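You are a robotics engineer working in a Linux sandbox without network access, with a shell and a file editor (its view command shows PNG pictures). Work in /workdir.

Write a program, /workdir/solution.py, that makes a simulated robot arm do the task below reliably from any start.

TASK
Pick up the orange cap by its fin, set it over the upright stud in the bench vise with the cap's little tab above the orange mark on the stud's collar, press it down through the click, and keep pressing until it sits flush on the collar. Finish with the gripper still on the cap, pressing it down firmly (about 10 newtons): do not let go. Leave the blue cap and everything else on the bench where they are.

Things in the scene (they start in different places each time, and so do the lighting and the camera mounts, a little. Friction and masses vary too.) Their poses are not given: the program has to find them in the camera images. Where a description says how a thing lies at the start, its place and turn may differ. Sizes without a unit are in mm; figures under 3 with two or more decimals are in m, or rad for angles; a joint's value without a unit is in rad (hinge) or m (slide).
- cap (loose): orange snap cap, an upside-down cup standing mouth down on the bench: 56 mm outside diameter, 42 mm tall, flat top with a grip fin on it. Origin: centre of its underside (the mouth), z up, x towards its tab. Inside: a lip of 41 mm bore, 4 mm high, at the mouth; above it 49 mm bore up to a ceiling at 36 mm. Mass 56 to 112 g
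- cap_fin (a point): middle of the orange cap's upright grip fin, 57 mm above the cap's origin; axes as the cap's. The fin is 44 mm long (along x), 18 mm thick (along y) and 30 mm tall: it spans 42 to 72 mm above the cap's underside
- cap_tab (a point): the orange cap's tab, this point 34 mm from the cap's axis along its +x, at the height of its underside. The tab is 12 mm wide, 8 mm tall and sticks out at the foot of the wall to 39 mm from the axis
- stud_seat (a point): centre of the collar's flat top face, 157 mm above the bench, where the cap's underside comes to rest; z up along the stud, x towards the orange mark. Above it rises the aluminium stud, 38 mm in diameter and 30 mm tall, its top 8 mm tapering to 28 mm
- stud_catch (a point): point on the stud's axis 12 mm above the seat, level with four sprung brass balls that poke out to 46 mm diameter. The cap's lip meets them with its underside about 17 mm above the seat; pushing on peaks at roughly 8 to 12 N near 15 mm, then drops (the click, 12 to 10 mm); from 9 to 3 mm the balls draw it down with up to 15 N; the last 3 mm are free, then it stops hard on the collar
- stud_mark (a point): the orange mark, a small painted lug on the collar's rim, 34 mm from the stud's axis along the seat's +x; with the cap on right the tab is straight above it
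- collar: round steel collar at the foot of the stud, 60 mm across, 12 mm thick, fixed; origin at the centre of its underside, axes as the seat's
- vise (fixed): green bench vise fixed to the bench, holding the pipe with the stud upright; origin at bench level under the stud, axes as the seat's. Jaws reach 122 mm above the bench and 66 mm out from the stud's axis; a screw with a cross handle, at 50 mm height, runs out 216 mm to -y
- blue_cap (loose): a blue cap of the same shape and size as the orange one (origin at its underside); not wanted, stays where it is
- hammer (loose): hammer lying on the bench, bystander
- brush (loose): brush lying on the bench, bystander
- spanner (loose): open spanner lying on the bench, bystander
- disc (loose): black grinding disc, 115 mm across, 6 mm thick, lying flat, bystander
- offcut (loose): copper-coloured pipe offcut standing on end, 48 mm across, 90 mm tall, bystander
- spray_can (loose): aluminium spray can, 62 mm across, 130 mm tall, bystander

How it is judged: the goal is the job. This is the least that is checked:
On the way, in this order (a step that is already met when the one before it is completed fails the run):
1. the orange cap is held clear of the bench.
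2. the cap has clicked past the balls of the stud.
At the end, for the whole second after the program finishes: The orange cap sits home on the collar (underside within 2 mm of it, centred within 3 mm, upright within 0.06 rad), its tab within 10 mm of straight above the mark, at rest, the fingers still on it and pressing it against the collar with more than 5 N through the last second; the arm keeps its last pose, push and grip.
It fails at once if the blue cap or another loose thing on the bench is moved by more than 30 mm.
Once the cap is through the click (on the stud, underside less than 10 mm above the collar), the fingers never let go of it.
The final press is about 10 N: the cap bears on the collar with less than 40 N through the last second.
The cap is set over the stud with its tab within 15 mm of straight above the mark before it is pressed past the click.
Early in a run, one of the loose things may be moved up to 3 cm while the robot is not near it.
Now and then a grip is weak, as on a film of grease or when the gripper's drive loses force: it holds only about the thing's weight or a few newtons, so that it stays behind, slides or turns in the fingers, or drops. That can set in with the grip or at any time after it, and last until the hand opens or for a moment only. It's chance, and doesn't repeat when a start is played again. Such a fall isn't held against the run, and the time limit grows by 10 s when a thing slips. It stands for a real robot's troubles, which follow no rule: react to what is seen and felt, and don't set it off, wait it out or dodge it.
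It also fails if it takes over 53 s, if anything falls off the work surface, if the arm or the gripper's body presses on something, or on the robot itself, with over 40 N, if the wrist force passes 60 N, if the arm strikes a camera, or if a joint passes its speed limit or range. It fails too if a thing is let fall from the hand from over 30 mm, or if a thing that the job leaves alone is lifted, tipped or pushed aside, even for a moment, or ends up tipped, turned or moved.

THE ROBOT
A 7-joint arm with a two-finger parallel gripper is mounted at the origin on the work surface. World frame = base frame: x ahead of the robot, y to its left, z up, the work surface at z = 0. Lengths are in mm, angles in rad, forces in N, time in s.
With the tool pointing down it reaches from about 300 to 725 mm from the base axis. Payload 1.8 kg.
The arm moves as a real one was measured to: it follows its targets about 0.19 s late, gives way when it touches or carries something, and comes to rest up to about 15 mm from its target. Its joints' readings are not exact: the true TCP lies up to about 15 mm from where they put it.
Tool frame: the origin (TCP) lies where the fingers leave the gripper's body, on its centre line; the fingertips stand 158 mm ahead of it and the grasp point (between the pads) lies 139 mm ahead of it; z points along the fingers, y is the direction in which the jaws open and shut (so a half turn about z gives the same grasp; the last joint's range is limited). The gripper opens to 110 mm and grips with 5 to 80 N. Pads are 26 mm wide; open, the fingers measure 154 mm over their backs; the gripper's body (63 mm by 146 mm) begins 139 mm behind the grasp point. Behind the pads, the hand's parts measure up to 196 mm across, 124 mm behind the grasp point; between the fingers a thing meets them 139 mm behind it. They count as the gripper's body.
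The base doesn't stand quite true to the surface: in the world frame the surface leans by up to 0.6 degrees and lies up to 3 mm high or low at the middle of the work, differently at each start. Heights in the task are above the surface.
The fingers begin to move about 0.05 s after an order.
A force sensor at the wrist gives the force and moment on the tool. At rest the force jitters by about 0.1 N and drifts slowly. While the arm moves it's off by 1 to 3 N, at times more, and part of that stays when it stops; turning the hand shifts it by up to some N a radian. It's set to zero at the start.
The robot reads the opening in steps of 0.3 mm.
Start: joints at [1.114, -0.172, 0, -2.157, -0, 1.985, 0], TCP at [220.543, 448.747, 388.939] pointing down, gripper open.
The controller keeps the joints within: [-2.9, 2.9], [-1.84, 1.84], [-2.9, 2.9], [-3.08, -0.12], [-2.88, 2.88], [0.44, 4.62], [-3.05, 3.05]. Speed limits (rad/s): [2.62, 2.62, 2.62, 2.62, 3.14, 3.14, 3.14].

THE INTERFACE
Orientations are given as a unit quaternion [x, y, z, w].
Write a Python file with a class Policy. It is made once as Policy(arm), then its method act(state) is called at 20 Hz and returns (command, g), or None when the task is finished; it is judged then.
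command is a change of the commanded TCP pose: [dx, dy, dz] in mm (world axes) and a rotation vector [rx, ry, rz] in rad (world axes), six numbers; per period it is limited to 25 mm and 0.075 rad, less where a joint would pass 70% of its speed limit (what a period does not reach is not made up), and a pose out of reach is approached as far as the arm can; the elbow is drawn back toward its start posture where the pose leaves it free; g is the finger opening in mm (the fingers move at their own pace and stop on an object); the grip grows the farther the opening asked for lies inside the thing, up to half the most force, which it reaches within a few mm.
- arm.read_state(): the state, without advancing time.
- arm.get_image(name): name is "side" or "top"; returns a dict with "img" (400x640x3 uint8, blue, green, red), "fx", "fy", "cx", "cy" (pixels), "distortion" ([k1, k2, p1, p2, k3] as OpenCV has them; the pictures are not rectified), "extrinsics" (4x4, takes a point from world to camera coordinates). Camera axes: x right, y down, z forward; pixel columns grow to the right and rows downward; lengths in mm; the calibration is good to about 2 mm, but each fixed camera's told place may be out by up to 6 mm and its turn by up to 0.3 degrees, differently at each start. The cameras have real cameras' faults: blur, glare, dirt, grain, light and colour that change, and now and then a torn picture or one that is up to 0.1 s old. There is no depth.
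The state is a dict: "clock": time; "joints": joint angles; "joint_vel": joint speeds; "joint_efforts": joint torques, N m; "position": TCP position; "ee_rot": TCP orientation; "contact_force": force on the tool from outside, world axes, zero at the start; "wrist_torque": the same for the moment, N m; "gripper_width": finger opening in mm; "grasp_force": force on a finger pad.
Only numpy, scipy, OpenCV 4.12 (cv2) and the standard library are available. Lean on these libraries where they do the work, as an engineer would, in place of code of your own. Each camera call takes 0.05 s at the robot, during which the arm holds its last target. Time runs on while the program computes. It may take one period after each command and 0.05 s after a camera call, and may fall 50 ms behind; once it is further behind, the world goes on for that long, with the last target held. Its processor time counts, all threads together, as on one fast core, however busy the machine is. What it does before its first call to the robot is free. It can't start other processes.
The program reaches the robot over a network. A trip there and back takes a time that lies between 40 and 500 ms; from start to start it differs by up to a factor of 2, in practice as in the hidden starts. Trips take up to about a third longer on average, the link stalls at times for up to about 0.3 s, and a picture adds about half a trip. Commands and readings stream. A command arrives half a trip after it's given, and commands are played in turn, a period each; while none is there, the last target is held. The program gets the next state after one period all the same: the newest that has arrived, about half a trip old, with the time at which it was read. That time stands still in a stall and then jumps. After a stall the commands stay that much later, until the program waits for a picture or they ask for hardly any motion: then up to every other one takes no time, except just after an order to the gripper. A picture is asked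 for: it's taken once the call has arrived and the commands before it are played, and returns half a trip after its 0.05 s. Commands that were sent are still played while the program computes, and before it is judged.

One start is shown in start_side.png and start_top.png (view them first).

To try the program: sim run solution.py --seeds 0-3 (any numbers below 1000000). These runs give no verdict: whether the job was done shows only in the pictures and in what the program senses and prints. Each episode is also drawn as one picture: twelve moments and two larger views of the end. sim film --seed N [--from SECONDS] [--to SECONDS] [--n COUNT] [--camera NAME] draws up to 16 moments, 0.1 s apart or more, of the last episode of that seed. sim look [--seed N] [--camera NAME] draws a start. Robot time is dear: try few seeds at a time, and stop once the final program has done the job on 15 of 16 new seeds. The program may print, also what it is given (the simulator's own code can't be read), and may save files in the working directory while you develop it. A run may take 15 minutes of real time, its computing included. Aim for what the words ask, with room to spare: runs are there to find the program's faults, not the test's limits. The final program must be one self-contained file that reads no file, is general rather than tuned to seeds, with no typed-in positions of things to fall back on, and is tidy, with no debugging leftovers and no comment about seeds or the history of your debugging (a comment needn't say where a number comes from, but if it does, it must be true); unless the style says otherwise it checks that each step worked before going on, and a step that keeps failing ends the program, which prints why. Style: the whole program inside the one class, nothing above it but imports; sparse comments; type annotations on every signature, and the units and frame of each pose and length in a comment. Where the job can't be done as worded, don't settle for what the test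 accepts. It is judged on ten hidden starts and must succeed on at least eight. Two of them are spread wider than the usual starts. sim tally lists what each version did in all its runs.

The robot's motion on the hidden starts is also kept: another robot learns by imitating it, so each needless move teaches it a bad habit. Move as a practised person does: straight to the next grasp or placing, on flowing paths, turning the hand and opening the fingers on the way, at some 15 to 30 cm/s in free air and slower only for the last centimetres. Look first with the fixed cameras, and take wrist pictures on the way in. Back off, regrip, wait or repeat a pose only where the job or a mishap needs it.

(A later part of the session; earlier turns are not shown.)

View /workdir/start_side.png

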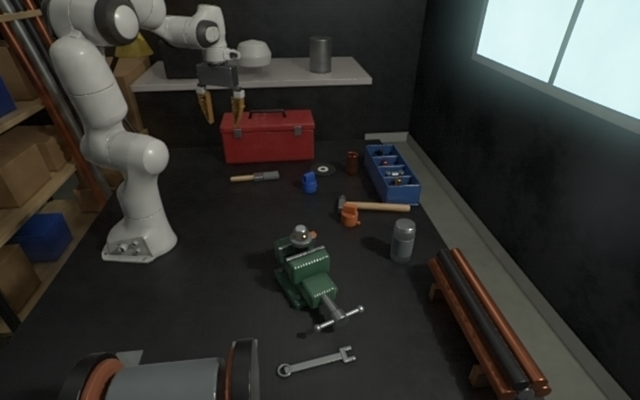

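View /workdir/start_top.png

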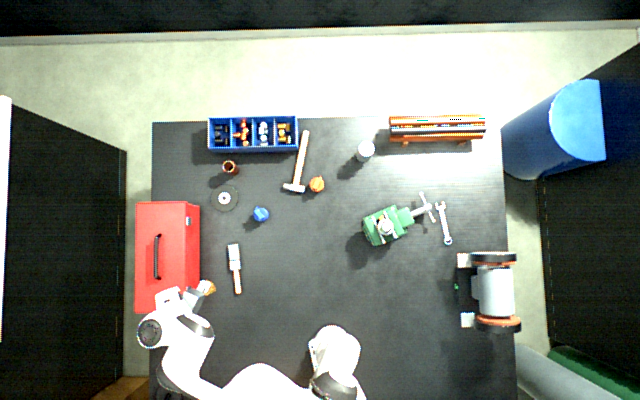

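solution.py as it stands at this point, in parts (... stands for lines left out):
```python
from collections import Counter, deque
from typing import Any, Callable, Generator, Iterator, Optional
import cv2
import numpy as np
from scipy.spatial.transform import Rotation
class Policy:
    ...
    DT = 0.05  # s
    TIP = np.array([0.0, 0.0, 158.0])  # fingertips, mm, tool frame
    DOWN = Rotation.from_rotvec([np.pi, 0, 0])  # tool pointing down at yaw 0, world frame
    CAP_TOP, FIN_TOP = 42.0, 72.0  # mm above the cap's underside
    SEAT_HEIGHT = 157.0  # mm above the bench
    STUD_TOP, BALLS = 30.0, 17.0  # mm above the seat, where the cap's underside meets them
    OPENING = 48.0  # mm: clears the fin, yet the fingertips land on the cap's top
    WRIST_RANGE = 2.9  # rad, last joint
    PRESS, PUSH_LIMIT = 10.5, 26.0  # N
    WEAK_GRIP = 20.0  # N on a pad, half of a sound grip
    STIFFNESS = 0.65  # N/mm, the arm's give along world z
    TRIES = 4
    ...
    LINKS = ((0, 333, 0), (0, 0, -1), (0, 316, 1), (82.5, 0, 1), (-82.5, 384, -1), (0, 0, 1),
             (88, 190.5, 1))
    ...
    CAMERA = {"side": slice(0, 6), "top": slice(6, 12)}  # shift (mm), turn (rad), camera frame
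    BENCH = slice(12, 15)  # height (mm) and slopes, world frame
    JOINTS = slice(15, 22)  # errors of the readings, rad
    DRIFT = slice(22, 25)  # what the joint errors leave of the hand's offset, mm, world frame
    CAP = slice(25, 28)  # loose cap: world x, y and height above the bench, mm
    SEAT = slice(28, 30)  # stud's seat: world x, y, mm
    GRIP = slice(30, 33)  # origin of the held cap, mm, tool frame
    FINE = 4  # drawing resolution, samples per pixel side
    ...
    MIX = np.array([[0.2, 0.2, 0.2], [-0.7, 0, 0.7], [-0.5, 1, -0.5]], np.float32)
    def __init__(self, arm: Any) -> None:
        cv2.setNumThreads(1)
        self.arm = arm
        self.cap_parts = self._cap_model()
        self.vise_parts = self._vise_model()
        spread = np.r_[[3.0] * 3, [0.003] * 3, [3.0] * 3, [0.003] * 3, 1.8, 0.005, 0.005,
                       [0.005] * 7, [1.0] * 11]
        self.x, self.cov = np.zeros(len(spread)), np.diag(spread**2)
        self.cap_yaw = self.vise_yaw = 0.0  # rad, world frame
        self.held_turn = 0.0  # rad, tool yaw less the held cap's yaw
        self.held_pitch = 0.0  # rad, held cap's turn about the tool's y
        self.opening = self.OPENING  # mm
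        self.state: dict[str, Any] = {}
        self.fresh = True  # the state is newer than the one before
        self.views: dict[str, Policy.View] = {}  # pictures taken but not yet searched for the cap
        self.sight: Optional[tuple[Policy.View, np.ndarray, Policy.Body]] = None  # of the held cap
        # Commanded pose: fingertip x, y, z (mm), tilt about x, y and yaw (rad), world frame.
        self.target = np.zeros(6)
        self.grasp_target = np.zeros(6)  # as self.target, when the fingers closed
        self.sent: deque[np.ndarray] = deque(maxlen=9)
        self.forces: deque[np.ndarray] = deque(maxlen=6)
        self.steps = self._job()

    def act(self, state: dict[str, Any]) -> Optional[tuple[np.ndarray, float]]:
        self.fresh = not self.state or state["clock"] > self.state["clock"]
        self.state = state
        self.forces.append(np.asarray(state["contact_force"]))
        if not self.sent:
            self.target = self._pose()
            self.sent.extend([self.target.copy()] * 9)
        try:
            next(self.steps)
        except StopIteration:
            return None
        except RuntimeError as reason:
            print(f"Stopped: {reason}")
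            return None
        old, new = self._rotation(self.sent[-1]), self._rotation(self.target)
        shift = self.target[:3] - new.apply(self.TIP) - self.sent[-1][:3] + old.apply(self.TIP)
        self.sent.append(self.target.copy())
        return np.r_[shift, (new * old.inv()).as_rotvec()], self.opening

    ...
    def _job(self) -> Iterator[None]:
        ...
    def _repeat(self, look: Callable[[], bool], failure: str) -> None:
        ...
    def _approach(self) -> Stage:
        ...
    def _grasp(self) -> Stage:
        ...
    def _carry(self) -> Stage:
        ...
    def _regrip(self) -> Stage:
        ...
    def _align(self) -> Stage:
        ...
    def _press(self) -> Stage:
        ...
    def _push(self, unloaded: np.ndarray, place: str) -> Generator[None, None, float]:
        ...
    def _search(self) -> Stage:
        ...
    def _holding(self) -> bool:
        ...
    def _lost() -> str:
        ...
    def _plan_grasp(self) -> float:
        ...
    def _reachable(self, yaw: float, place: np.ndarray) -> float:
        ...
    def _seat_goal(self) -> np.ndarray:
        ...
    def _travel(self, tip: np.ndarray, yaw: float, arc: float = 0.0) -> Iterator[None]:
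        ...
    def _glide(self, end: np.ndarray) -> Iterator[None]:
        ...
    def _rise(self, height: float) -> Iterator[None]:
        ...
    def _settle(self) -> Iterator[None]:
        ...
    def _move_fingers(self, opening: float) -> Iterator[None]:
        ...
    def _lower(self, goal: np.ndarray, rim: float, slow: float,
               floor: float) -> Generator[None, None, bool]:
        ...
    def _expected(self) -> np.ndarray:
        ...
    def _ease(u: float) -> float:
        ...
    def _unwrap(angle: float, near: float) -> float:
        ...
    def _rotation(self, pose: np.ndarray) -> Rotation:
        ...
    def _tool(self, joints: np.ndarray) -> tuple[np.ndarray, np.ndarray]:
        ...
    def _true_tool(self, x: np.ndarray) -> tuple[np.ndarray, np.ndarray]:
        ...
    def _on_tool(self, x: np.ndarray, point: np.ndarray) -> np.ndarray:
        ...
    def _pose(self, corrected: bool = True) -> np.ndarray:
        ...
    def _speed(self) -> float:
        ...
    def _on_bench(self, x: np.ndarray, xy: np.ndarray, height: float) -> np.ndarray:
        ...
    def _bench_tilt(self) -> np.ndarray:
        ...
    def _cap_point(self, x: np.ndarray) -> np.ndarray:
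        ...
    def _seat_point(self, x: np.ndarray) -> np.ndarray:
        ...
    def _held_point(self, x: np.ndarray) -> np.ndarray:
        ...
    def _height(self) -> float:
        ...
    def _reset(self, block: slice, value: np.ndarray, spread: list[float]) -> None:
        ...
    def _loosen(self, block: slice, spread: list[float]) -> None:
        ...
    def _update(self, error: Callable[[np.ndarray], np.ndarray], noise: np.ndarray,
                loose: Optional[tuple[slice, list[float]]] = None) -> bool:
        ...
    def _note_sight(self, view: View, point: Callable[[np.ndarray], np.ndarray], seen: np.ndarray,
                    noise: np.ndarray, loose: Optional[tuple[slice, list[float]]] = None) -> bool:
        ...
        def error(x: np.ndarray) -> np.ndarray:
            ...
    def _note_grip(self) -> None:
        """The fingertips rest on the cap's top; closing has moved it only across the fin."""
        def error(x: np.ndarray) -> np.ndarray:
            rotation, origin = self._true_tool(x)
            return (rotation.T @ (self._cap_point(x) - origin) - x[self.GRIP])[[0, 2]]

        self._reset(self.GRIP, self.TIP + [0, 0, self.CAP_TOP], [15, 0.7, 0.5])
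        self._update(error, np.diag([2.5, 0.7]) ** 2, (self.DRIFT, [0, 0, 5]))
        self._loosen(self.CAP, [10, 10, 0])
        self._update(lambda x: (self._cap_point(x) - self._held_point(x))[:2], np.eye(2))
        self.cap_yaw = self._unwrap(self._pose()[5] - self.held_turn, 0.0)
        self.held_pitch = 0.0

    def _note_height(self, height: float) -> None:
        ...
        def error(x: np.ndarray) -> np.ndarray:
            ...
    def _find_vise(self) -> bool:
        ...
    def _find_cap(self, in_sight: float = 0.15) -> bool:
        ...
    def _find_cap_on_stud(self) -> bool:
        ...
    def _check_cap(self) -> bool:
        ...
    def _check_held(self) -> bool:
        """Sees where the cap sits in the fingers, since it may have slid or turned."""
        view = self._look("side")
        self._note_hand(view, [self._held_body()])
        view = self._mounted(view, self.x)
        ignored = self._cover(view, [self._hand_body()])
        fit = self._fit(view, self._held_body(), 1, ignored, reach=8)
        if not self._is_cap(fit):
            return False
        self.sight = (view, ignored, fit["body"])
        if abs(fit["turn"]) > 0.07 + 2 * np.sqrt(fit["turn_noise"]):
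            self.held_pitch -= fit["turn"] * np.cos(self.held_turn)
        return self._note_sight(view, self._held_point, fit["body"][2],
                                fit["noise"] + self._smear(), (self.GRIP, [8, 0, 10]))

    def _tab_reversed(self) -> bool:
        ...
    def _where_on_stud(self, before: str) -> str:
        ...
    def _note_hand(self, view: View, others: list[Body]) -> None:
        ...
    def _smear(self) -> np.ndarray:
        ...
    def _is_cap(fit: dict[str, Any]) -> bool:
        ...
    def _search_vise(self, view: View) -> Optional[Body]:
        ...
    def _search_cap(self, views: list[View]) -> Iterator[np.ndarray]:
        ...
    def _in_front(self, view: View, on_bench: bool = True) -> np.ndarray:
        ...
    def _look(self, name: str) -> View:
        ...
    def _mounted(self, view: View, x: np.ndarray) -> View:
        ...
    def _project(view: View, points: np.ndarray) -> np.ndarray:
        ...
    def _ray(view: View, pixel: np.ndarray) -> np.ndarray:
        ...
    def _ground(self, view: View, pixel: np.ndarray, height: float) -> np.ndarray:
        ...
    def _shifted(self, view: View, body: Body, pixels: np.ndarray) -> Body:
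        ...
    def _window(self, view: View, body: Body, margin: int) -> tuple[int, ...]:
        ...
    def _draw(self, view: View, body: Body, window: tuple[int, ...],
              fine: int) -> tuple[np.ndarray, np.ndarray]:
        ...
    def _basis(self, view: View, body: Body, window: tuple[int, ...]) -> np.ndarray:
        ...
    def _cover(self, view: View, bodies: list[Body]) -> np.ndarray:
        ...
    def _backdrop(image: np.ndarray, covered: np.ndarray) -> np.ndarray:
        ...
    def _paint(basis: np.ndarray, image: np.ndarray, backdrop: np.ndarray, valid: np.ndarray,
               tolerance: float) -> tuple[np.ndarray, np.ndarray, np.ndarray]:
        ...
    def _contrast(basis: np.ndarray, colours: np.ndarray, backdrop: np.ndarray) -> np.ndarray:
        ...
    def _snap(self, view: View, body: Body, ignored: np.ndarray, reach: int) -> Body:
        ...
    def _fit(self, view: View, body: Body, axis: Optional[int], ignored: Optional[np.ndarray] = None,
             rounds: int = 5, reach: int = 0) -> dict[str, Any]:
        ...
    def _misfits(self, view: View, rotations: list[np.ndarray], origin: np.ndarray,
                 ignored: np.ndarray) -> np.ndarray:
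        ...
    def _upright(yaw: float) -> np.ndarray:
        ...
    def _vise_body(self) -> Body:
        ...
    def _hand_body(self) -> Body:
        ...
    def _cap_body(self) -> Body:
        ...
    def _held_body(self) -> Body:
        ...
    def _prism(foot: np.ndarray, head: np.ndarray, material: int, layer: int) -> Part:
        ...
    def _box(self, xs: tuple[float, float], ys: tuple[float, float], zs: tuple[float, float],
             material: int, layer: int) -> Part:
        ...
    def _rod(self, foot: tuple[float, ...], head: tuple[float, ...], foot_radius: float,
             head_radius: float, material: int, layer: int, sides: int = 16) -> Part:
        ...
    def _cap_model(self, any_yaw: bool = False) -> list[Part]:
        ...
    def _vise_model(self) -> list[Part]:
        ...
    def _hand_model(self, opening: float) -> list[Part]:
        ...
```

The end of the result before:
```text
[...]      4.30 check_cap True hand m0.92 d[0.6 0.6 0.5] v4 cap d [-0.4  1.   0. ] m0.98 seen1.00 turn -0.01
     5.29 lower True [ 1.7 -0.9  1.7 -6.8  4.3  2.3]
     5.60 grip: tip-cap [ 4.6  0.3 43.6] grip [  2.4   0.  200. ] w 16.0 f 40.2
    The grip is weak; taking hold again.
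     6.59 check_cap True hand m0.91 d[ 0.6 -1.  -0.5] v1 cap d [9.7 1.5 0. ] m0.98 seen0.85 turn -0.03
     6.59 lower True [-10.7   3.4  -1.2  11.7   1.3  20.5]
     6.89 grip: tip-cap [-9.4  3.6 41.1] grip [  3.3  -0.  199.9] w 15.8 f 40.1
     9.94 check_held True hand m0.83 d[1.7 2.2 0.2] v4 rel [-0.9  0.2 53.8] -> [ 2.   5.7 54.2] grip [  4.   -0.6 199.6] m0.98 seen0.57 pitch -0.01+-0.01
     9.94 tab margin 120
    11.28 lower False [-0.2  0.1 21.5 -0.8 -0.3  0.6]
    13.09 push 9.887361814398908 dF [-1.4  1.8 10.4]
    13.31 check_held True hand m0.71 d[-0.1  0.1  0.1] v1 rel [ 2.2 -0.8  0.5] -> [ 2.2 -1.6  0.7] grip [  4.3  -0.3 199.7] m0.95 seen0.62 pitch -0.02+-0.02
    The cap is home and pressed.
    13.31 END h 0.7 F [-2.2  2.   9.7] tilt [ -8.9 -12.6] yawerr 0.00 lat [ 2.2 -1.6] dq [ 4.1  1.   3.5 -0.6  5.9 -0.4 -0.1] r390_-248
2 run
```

```bash
cd /workdir; cat > dev/ed.py <<'E'
s=open('/workdir/solution.py').read()
def between(a,b,new):
    global s
    i=s.index(a);j=s.index(b,i);s=s[:i]+new+s[j:]
def rep(a,b):
    global s
    assert s.count(a)==1,(a,s.count(a));s=s.replace(a,b)
def save(): open('/workdir/solution.py','w').write(s)
E
cd dev; python3 - <<'E'
from ed import *
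rep("""        self.opening = self.OPENING  # mm
""","""        self.eased = False  # the grip has been weak since the held cap was last seen
        self.opening = self.OPENING  # mm
""")
rep("""        if not self.sent:
""","""        self.eased |= state["grasp_force"] < self.WEAK_GRIP
        if not self.sent:
""")
rep("        self.held_pitch = 0.0\n\n","        self.held_pitch, self.eased = 0.0, False\n\n")
rep('''slid or turned."""
''','''slid or turned."""
        if self.eased:
            self._loosen(self.GRIP, [5, 0, 8])
            self.eased = False
''')
save()
E
cat > inject.py <<'E'

_Log=Policy
class Policy(_Log):
    once=True
    def _press(s):
        if s.once and MODE in('topy','topx','topn'):
            s.once=False;s.x[s.DRIFT]+={'topy':[0,9,-5.5],'topx':[11,0,0],'topn':[-3,-9,5.5]}[MODE]
        return (yield from super()._press())
    def _lower(s,g,*a):
        gen=super()._lower(g,*a)
        if MODE=='stud' and s.once and s.opening==0:
            for _ in gen:
                yield
                if s._height()<30:break
            s.once=False;s.opening=30
            for i in range(7):yield
            s.opening=0;s._holding=lambda:False;return False
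        return (yield from gen)
    def _search(s):
        s.__dict__.pop('_holding',None);s.say('search');return (yield from super()._search())
    def _find_cap(s,*a):
        r=super()._find_cap(*a)
        if MODE=='flip' and s.once:s.once=False;s.cap_yaw=s._unwrap(s.cap_yaw+np.pi,0)
        return r
    def _grasp(s):
        if MODE=='miss' and s.once:s.once=False;s.x[s.CAP][:2]+=22*np.array([-np.sin(s.cap_yaw),np.cos(s.cap_yaw)])
        return (yield from super()._grasp())
    def act(s,st):
        r=super().act(st)
        if r and MODE.startswith('drop') and s.opening==0 and s.ph=='travel':
            if s.once and s._pose()[2]>float(MODE[4:]):s.once=False;s.n=5
            if getattr(s,'n',0)>0:s.n-=1;return r[0],21
        return r
E
cat > inj.sh <<'E'
cd /workdir; (cat solution.py dev/tail.py; echo "MODE='$1'"; cat dev/inject.py) > dev/inj_$1.py; echo "== $1"; sim run dev/inj_$1.py --seeds $2-$2 | grep -v -E "printed:|1 run"
E
sh inj.sh topy 20; sh inj.sh topx 21; sh inj.sh topn 22; sh inj.sh flip 23; sh inj.sh miss 24; sh inj.sh stud 25; sh inj.sh drop120 26
```

```text
== topy
seed 20: ran (19.15 s, 0.33 s of it while the program computed)
  peaks (forces smoothed over 0.04 s; joint_speed as a share of its limit): {'wrist_N': 20.51, 'joint_speed': 0.4}
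     0.22 cap True [555.9 -22.7  -0. ] -2.68 seat [ 468.6 -185.9] 0.03
     3.91 check_cap True hand m0.90 d[ 0.9 -0.2  0.1] v7 cap d [ -0.3 -22.2   0. ] m0.98 seen0.77 turn -0.06
     5.37 lower True [ 0.4  0.2 -0.2  1.1  0.9 -0.4]
     5.67 grip: tip-cap [ 3.   0.  41.9] grip [ -2.9  -0.  200. ] w 16.0 f 40.1
    10.79 check_held True hand m0.82 d[ 1.4  0.3 -1.5] v0 rel [ 3.5  4.6 50.4] -> [ 5.1  8.6 49.4] grip [ -3.3   0.6 199.5] m0.98 seen0.59 pitch -0.00+-0.01
    10.79 tab margin 148
    12.13 lower True [-1.5  0.9 23.5 -0.4 -2.  -0.3]
    12.84 push 6.308298127075133 dF [-1.6  1.2  6.5]
    12.99 check_held True hand m0.85 d[ 0.1  0.1 -0.1] v1 rel [-0.5  0.2 23.5] -> [-0.4  0.5 23.5] grip [ -3.3   0.7 199.5] m0.98 seen0.63 pitch 0.00+-0.01
    The cap caught on the stud's top; centring it again.
    13.10 check_held True hand m0.84 d[-0.2 -8.3 -0.7] v1 rel [-0.4 -0.3 29.7] -> [-0.6 -7.4 29.2] grip [ -3.2   0.8 199.4] m0.98 seen0.63 pitch -0.00+-0.01
    15.55 lower False [-1.   0.2 21.5 -1.3 12.5  2.1]
    17.66 push 10.855455709292297 dF [-2.2  2.7 10.8]
    17.77 check_held True hand m0.81 d[ 0.3 -0.2 -0.1] v1 rel [ 0.7  1.4 -0.3] -> [ 1.1  0.5 -0.2] grip [ -3.2   0.8 199.4] m0.97 seen0.64 pitch -0.01+-0.01
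    The cap is home and pressed.
    17.77 END h -0.2 F [-3.4  0.  10.7] tilt [-2.6 -3.3] yawerr 0.00 lat [1.1 0.5] dq [ 3.9  5.9  3.3 -3.8  6.3 -2.4 -0.1] r468_-185
seed 20 drawn, picture: /workdir/pics/film_35_20.png
== topx
seed 21: ran (19.03 s, 0.3 s of it while the program computed)
  peaks (forces smoothed over 0.04 s; joint_speed as a share of its limit): {'wrist_N': 18.4, 'joint_speed': 0.53}
     0.22 cap True [510.1 195.4  -0. ] -1.96 seat [ 595.7 -268.9] -0.42
     4.53 check_cap True hand m0.92 d[-1.  -2.2 -1.3] v6 cap d [ 18.  -26.6  -0. ] m0.97 seen1.00 turn 0.01
     5.93 lower True [ 3.1  1.3  3.8 -2.3  3.5 -0.3]
     6.24 grip: tip-cap [ 5.7  1.9 45.9] grip [  8.3   0.  200.1] w 16.0 f 40.3
    The grip is weak; taking hold again.
     7.17 check_cap True hand m0.90 d[ 0.4 -0.2 -0. ] v1 cap d [10.7 -2.1  0. ] m0.97 seen0.83 turn -0.05
     7.17 lower True [-8.  11.5 -0.1  5.7  2.4 45.2]
     7.58 grip: tip-cap [-7.2 11.2 42. ] grip [  7.4  -0.1 200. ] w 15.8 f 40.0
    11.04 check_held True hand m0.57 d[ 0.1 -1.7 -1.2] v6 rel [-3.  -1.7 47.9] -> [ 1.8 -1.9 55.5] grip [  9.7  -0.1 191.9] m0.98 seen0.62 pitch -0.00+-0.01
    11.04 tab margin 119
    11.64 lower True [ 4.8 -1.9 39.6  7.8 19.8 -6.1]
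    12.64 push 6.265309890424686 dF [-0.9 -0.2  6.3]
    12.79 check_held True hand m0.36 d[0. 0. 0.] v0 rel [ 4.6 -0.8 38.8] -> [-4.3  3.3 36.5] grip [ -0.1  -0.1 194.1] m0.97 seen0.56 pitch -0.01+-0.01
    The cap caught on the stud's top; centring it again.
    12.89 check_held True hand m0.36 d[0. 0. 0.] v1 rel [-3.7  5.7 30.2] -> [-2.5 10.1 30.3] grip [ -0.1  -0.2 195.1] m0.97 seen0.53 pitch -0.01+-0.01
    15.45 lower False [ 0.8  0.2 20.   5.6  8.6  7.2]
    17.61 push 11.22654289058127 dF [-1.9  2.1 11. ]
    17.71 check_held True hand m0.28 d[0. 0. 0.] v1 rel [3.4 0.6 0.4] -> [ 2.6 -0.6  0.4] grip [ -0.   -0.2 195.1] m0.96 seen0.59 pitch 0.01+-0.01
    The cap is home and pressed.
    17.71 END h 0.4 F [-1.9  1.5 10.8] tilt [-0.4 -5.5] yawerr 0.00 lat [ 2.6 -0.6] dq [ 0.2  5.2  0.8 -2.7  1.4  0.2 -0.1] r595_-268
seed 21 drawn, picture: /workdir/pics/film_36_21.png
== topn
seed 22: ran (16.97 s, 0.26 s of it while the program computed)
  peaks (forces smoothed over 0.04 s; joint_speed as a share of its limit): {'wrist_N': 19.33, 'joint_speed': 0.22}
     0.28 cap True [631.  141.8   0. ] 0.48 seat [ 461.5 -155.9] 0.14
     3.63 check_cap True hand m0.84 d[-0.7 -2.9 -1.9] v7 cap d [ 1.9 -0.4  0. ] m0.98 seen0.95 turn 0.00
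     4.99 lower True [ 3.   0.7  0.4  0.8 -0.4  1.7]
     5.53 grip: tip-cap [ 5.7 -0.1 42.3] grip [ -5.3  -0.  200. ] w 16.0 f 40.4
     8.57 check_held True hand m0.86 d[ 1.7  1.5 -0.4] v6 rel [ 0.4  1.9 51.5] -> [ 6.3  6.2 52. ] grip [ -2.   -0.4 199.7] m0.96 seen0.58 pitch 0.03+-0.02
     8.57 tab margin 121
     9.43 lower True [ 0.9  0.7 37.5  2.2 -2.  -1. ]
    10.12 push 6.2740864734926225 dF [0.7 1.8 6.6]
    10.28 check_held True hand m0.89 d[ 0.8  0.7 -0.4] v4 rel [ 1.3  0.4 37.2] -> [ 2.7  1.2 37.1] grip [ -2.   -0.7 199.5] m0.96 seen0.59 pitch 0.03+-0.01
    The cap caught on the stud's top; centring it again.
    10.43 check_held True hand m0.90 d[1.4 6.4 0.6] v1 rel [ 2.7  2.4 30.4] -> [ 4.2 11.1 30.5] grip [ -2.   -0.8 199.5] m0.95 seen0.59 pitch 0.03+-0.01
    13.04 lower False [-0.2  0.6 21.2  5.6 14.3  0.2]
    15.32 push 11.074237745807263 dF [-3.3  2.  11. ]
    15.64 check_held True hand m0.86 d[ 0.3 -0.1 -0.1] v0 rel [0.9 1.8 0.6] -> [1.1 1.1 0.6] grip [ -2.1  -0.8 199.5] m0.94 seen0.61 pitch 0.02+-0.02
    The cap is home and pressed.
    15.64 END h 0.6 F [-3.6  2.4 10.3] tilt [ 2.4 -2.6] yawerr 0.00 lat [1.1 1.1] dq [ 4.8  3.6  3.5 -2.2  7.7 -2.9  0.1] r461_-155
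seed 22 drawn, picture: /workdir/pics/film_37_22.png
== flip
seed 23: ran (18.71 s, 0.3 s of it while the program computed)
  peaks (forces smoothed over 0.04 s; joint_speed as a share of its limit): {'wrist_N': 21.54, 'joint_speed': 0.51}
     0.22 cap True [521.4 339.   -0. ] 1.09 seat [ 621.4 -180.7] -0.39
     4.41 check_cap True hand m0.94 d[ 0.1 -2.1 -1.9] v9 cap d [ 13.  -17.4  -0. ] m0.96 seen0.99 turn -0.01
     5.76 lower True [ 0.8  2.   1.2  0.8  2.2 -8.4]
     6.05 grip: tip-cap [ 2.9  2.8 43.3] grip [  5.3   0.  200. ] w 16.0 f 40.1
     9.93 check_held True hand m0.83 d[ 0.3 -1.6 -1.1] v3 rel [ 0.7  1.4 47.7] -> [ 3.9  3.  47.2] grip [  6.6  -0.3 199.8] m0.96 seen0.62 pitch -0.01+-0.02
     9.93 tab margin -44
    The tab points away from the mark; turning the cap round.
    13.85 check_held True hand m0.84 d[0.  0.  0.1] v1 rel [-1.6  6.2 45.6] -> [-1.7  7.7 43. ] grip [  6.6   0.  199.7] m0.96 seen0.57 pitch 0.01+-0.02
    13.85 tab margin 101
    15.15 lower False [ 1.5 -0.  21.   2.1  2.3  0.4]
    17.24 push 11.302009432521828 dF [-2.1  1.2 11.3]
    17.39 check_held True hand m0.83 d[ 0.  -0.1 -0.2] v1 rel [2.2 0.9 0.6] -> [ 2.1 -0.3  0.6] grip [  6.5  -0.1 199.7] m0.95 seen0.60 pitch 0.01+-0.02
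    The cap is home and pressed.
    17.39 END h 0.6 F [-4.2  2.5 10.7] tilt [ -5.7 -14.4] yawerr -0.13 lat [ 2.1 -0.3] dq [ 2.1  5.2  3.5 -3.4  4.9 -0.7 -0. ] r621_-180
seed 23 drawn, picture: /workdir/pics/film_38_23.png
== miss
seed 24: ran (15.84 s, 0.28 s of it while the program computed)
  peaks (forces smoothed over 0.04 s; joint_speed as a share of its limit): {'wrist_N': 18.8, 'joint_speed': 0.37}
     0.24 cap True [602.8 278.8   0. ] -2.54 seat [618.7 -99. ] 0.01
     3.20 check_cap True hand m0.93 d[-0.2 -0.9 -0.9] v5 cap d [ -9.2 -27.2  -0. ] m0.98 seen1.00 turn -0.04
     4.99 lower True [-2.8 -0.5  3.   3.1 -0.6  2.4]
     5.31 grip: tip-cap [-1.3  2.3 46.1] grip [ -3.5   0.  200.1] w 16.0 f 40.4
    10.41 check_held True hand m0.85 d[-0.8 -0.8  0.2] v3 rel [-2.5 -2.7 50.2] -> [-5.9  1.3 49.8] grip [ -1.4   0.4 199.9] m0.98 seen0.56 pitch 0.01+-0.01
    10.41 tab margin 116
    11.61 lower False [ 1.2 -0.3 21.6 -0.9  2.8  0.2]
    14.22 push 10.494349072068896 dF [-2.2 -0.1 10.5]
    14.52 check_held True hand m0.81 d[ 0.1 -0.3 -0.4] v1 rel [ 2.2  1.7 -1.2] -> [ 2.7  0.8 -1.4] grip [ -1.9   0.5 199.8] m0.96 seen0.59 pitch -0.03+-0.02
    The cap is home and pressed.
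    14.52 END h -1.4 F [-1.3 -0.6  9.7] tilt [  9.  -17.3] yawerr 0.06 lat [2.7 0.8] dq [ 3.7  4.8  3.5 -4.6  5.2 -4.4 -0.1] r618_-98
seed 24 drawn, picture: /workdir/pics/film_39_24.png
== stud
seed 25: ran (20.24 s, 0.29 s of it while the program computed)
  peaks (forces smoothed over 0.04 s; joint_speed as a share of its limit): {'wrist_N': 19.96, 'joint_speed': 0.31}
     0.23 cap True [445.5 340.    0. ] -0.63 seat [ 429.3 -206.1] -0.13
     2.91 check_cap True hand m0.75 d[-1.6 -2.7 -2.4] v15 cap d [ 2.1 -1.4 -0. ] m0.98 seen0.95 turn -0.00
     4.26 lower True [ 1.3  1.   0.7 -0.2  0.4 -0.1]
     4.56 grip: tip-cap [ 2.5  2.  42.8] grip [ -0.2   0.  200. ] w 16.0 f 40.7
     8.26 check_held True hand m0.80 d[ 1.   0.1 -0.4] v6 rel [-7.7  1.8 50.3] -> [-6.2  2.7 56. ] grip [ -1.   -0.  193.7] m0.97 seen0.57 pitch 0.00+-0.01
     8.26 tab margin 123
     9.92 push 1.54040742699555 dF [0.4 0.1 1.1]
    The cap slipped out of the fingers.
     9.92 search
    11.53 check_cap True hand m0.87 d[0.4 3.8 2. ] v2 cap d [ 1.5 -1.9 -3.5] m0.97 seen1.00 turn 0.01
    12.40 check_cap True hand m0.84 d[0.1 0.  0. ] v1 cap d [-0.1  0.3  0.3] m0.97 seen0.96 turn -0.02
    13.50 lower True [-0.4 -0.5  1.7 -0.   8.1  1.1]
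    13.86 grip: tip-cap [ 3.4 -0.  45.4] grip [ -2.9   0.  200.1] w 16.3 f 41.7
    14.83 check_held True hand m0.80 d[-0.1 -2.2 -1.7] v4 rel [ 3.8 -0.3 46.9] -> [ 3.1  3.4 44.6] grip [ -2.8  -0.5 199.7] m0.95 seen0.59 pitch 0.08+-0.01
    14.83 tab margin 87
    16.68 lower False [ 0.   1.5 21.  -1.7 -2.4  2.7]
    18.79 push 11.218440675496895 dF [-2.9  2.7 11. ]
    18.93 check_held True hand m0.69 d[-0.2 -0.3 -0.5] v0 rel [0.3 1.  1. ] -> [1.5 0.3 0.8] grip [ -1.6  -0.7 199.6] m0.95 seen0.61 pitch 0.01+-0.02
    The cap is home and pressed.
    18.93 END h 0.8 F [-3.1  3.  10.9] tilt [ -8.4 -10.5] yawerr 0.00 lat [1.5 0.3] dq [ 2.7  2.2  2.  -3.5  5.  -3.5  0.1] r429_-206
seed 25 drawn, picture: /workdir/pics/film_40_25.png
== drop120
seed 26: ran (21.74 s, 0.54 s of it while the program computed)
  peaks (forces smoothed over 0.04 s; joint_speed as a share of its limit): {'wrist_N': 10.91, 'joint_speed': 0.47}
     0.23 cap True [621.8  52.4   0. ] -2.13 seat [ 601.8 -147.1] 0.22
     3.88 check_cap True hand m0.94 d[-1.2 -1.1 -0.8] v6 cap d [ 0.7 -1.  -0. ] m0.90 seen0.31 turn 0.05
     5.28 lower True [ 1.   0.3 -1.9  1.2 -1.6  3. ]
     5.58 grip: tip-cap [ 3.1 -0.3 40.2] grip [  0.4  -0.  199.9] w 16.0 f 40.4
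    The grip is weak; taking hold again.
    The cap slipped out of the fingers.
     6.92 search
     7.78 cap True [570.4 114.8   0. ] 2.66 seat [ 603.1 -146.6] 0.22
     9.82 check_cap True hand m0.89 d[ 0.1 -0.6 -0.7] v3 cap d [0.5 1.1 0. ] m0.92 seen0.96 turn 0.02
    10.62 lower True [-3.  -0.2 11.5 -0.3  5.4 -0.9]
    The fingers did not close on the fin.
    10.92 search
    12.52 cap True [557.9  77.4   0. ] 3.03 seat [ 603.3 -146.5] 0.22
    13.62 check_cap True hand m0.90 d[ 0.4 -0.9 -1.1] v20 cap d [0.4 2.2 0. ] m0.90 seen0.88 turn 0.01
    15.27 lower True [-1.9 -0.1 -8.1 -0.1 -1.1  0.3]
    The fingers did not close on the fin.
    15.53 search
    16.97 cap True [558.4  77.3   0. ] 2.62 seat [ 603.3 -146.4] 0.22
    17.94 check_cap True hand m0.88 d[0.2 0.7 1.1] v2 cap d [0.4 1.8 0. ] m0.91 seen0.93 turn 0.03
    18.88 lower True [-2.2 -2.1  5.5 -1.7 10.7 -1.6]
    The fingers did not close on the fin.
    19.09 search
    20.34 cap True [562.9  80.3   0. ] 2.62 seat [ 603.3 -146.5] 0.22
    Stopped: the approach step was tried 4 times without success
    20.34 END h -93.5 F [ 0.  -0.2  0.8] tilt [  5.1 -20.7] yawerr 2.42 lat [-36.1 226.7] dq [ 2.7  0.3  2.3 -4.1  1.  -3.1 -0. ] r601_-147
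seed 26 drawn, picture: /workdir/pics/film_41_26.png
```

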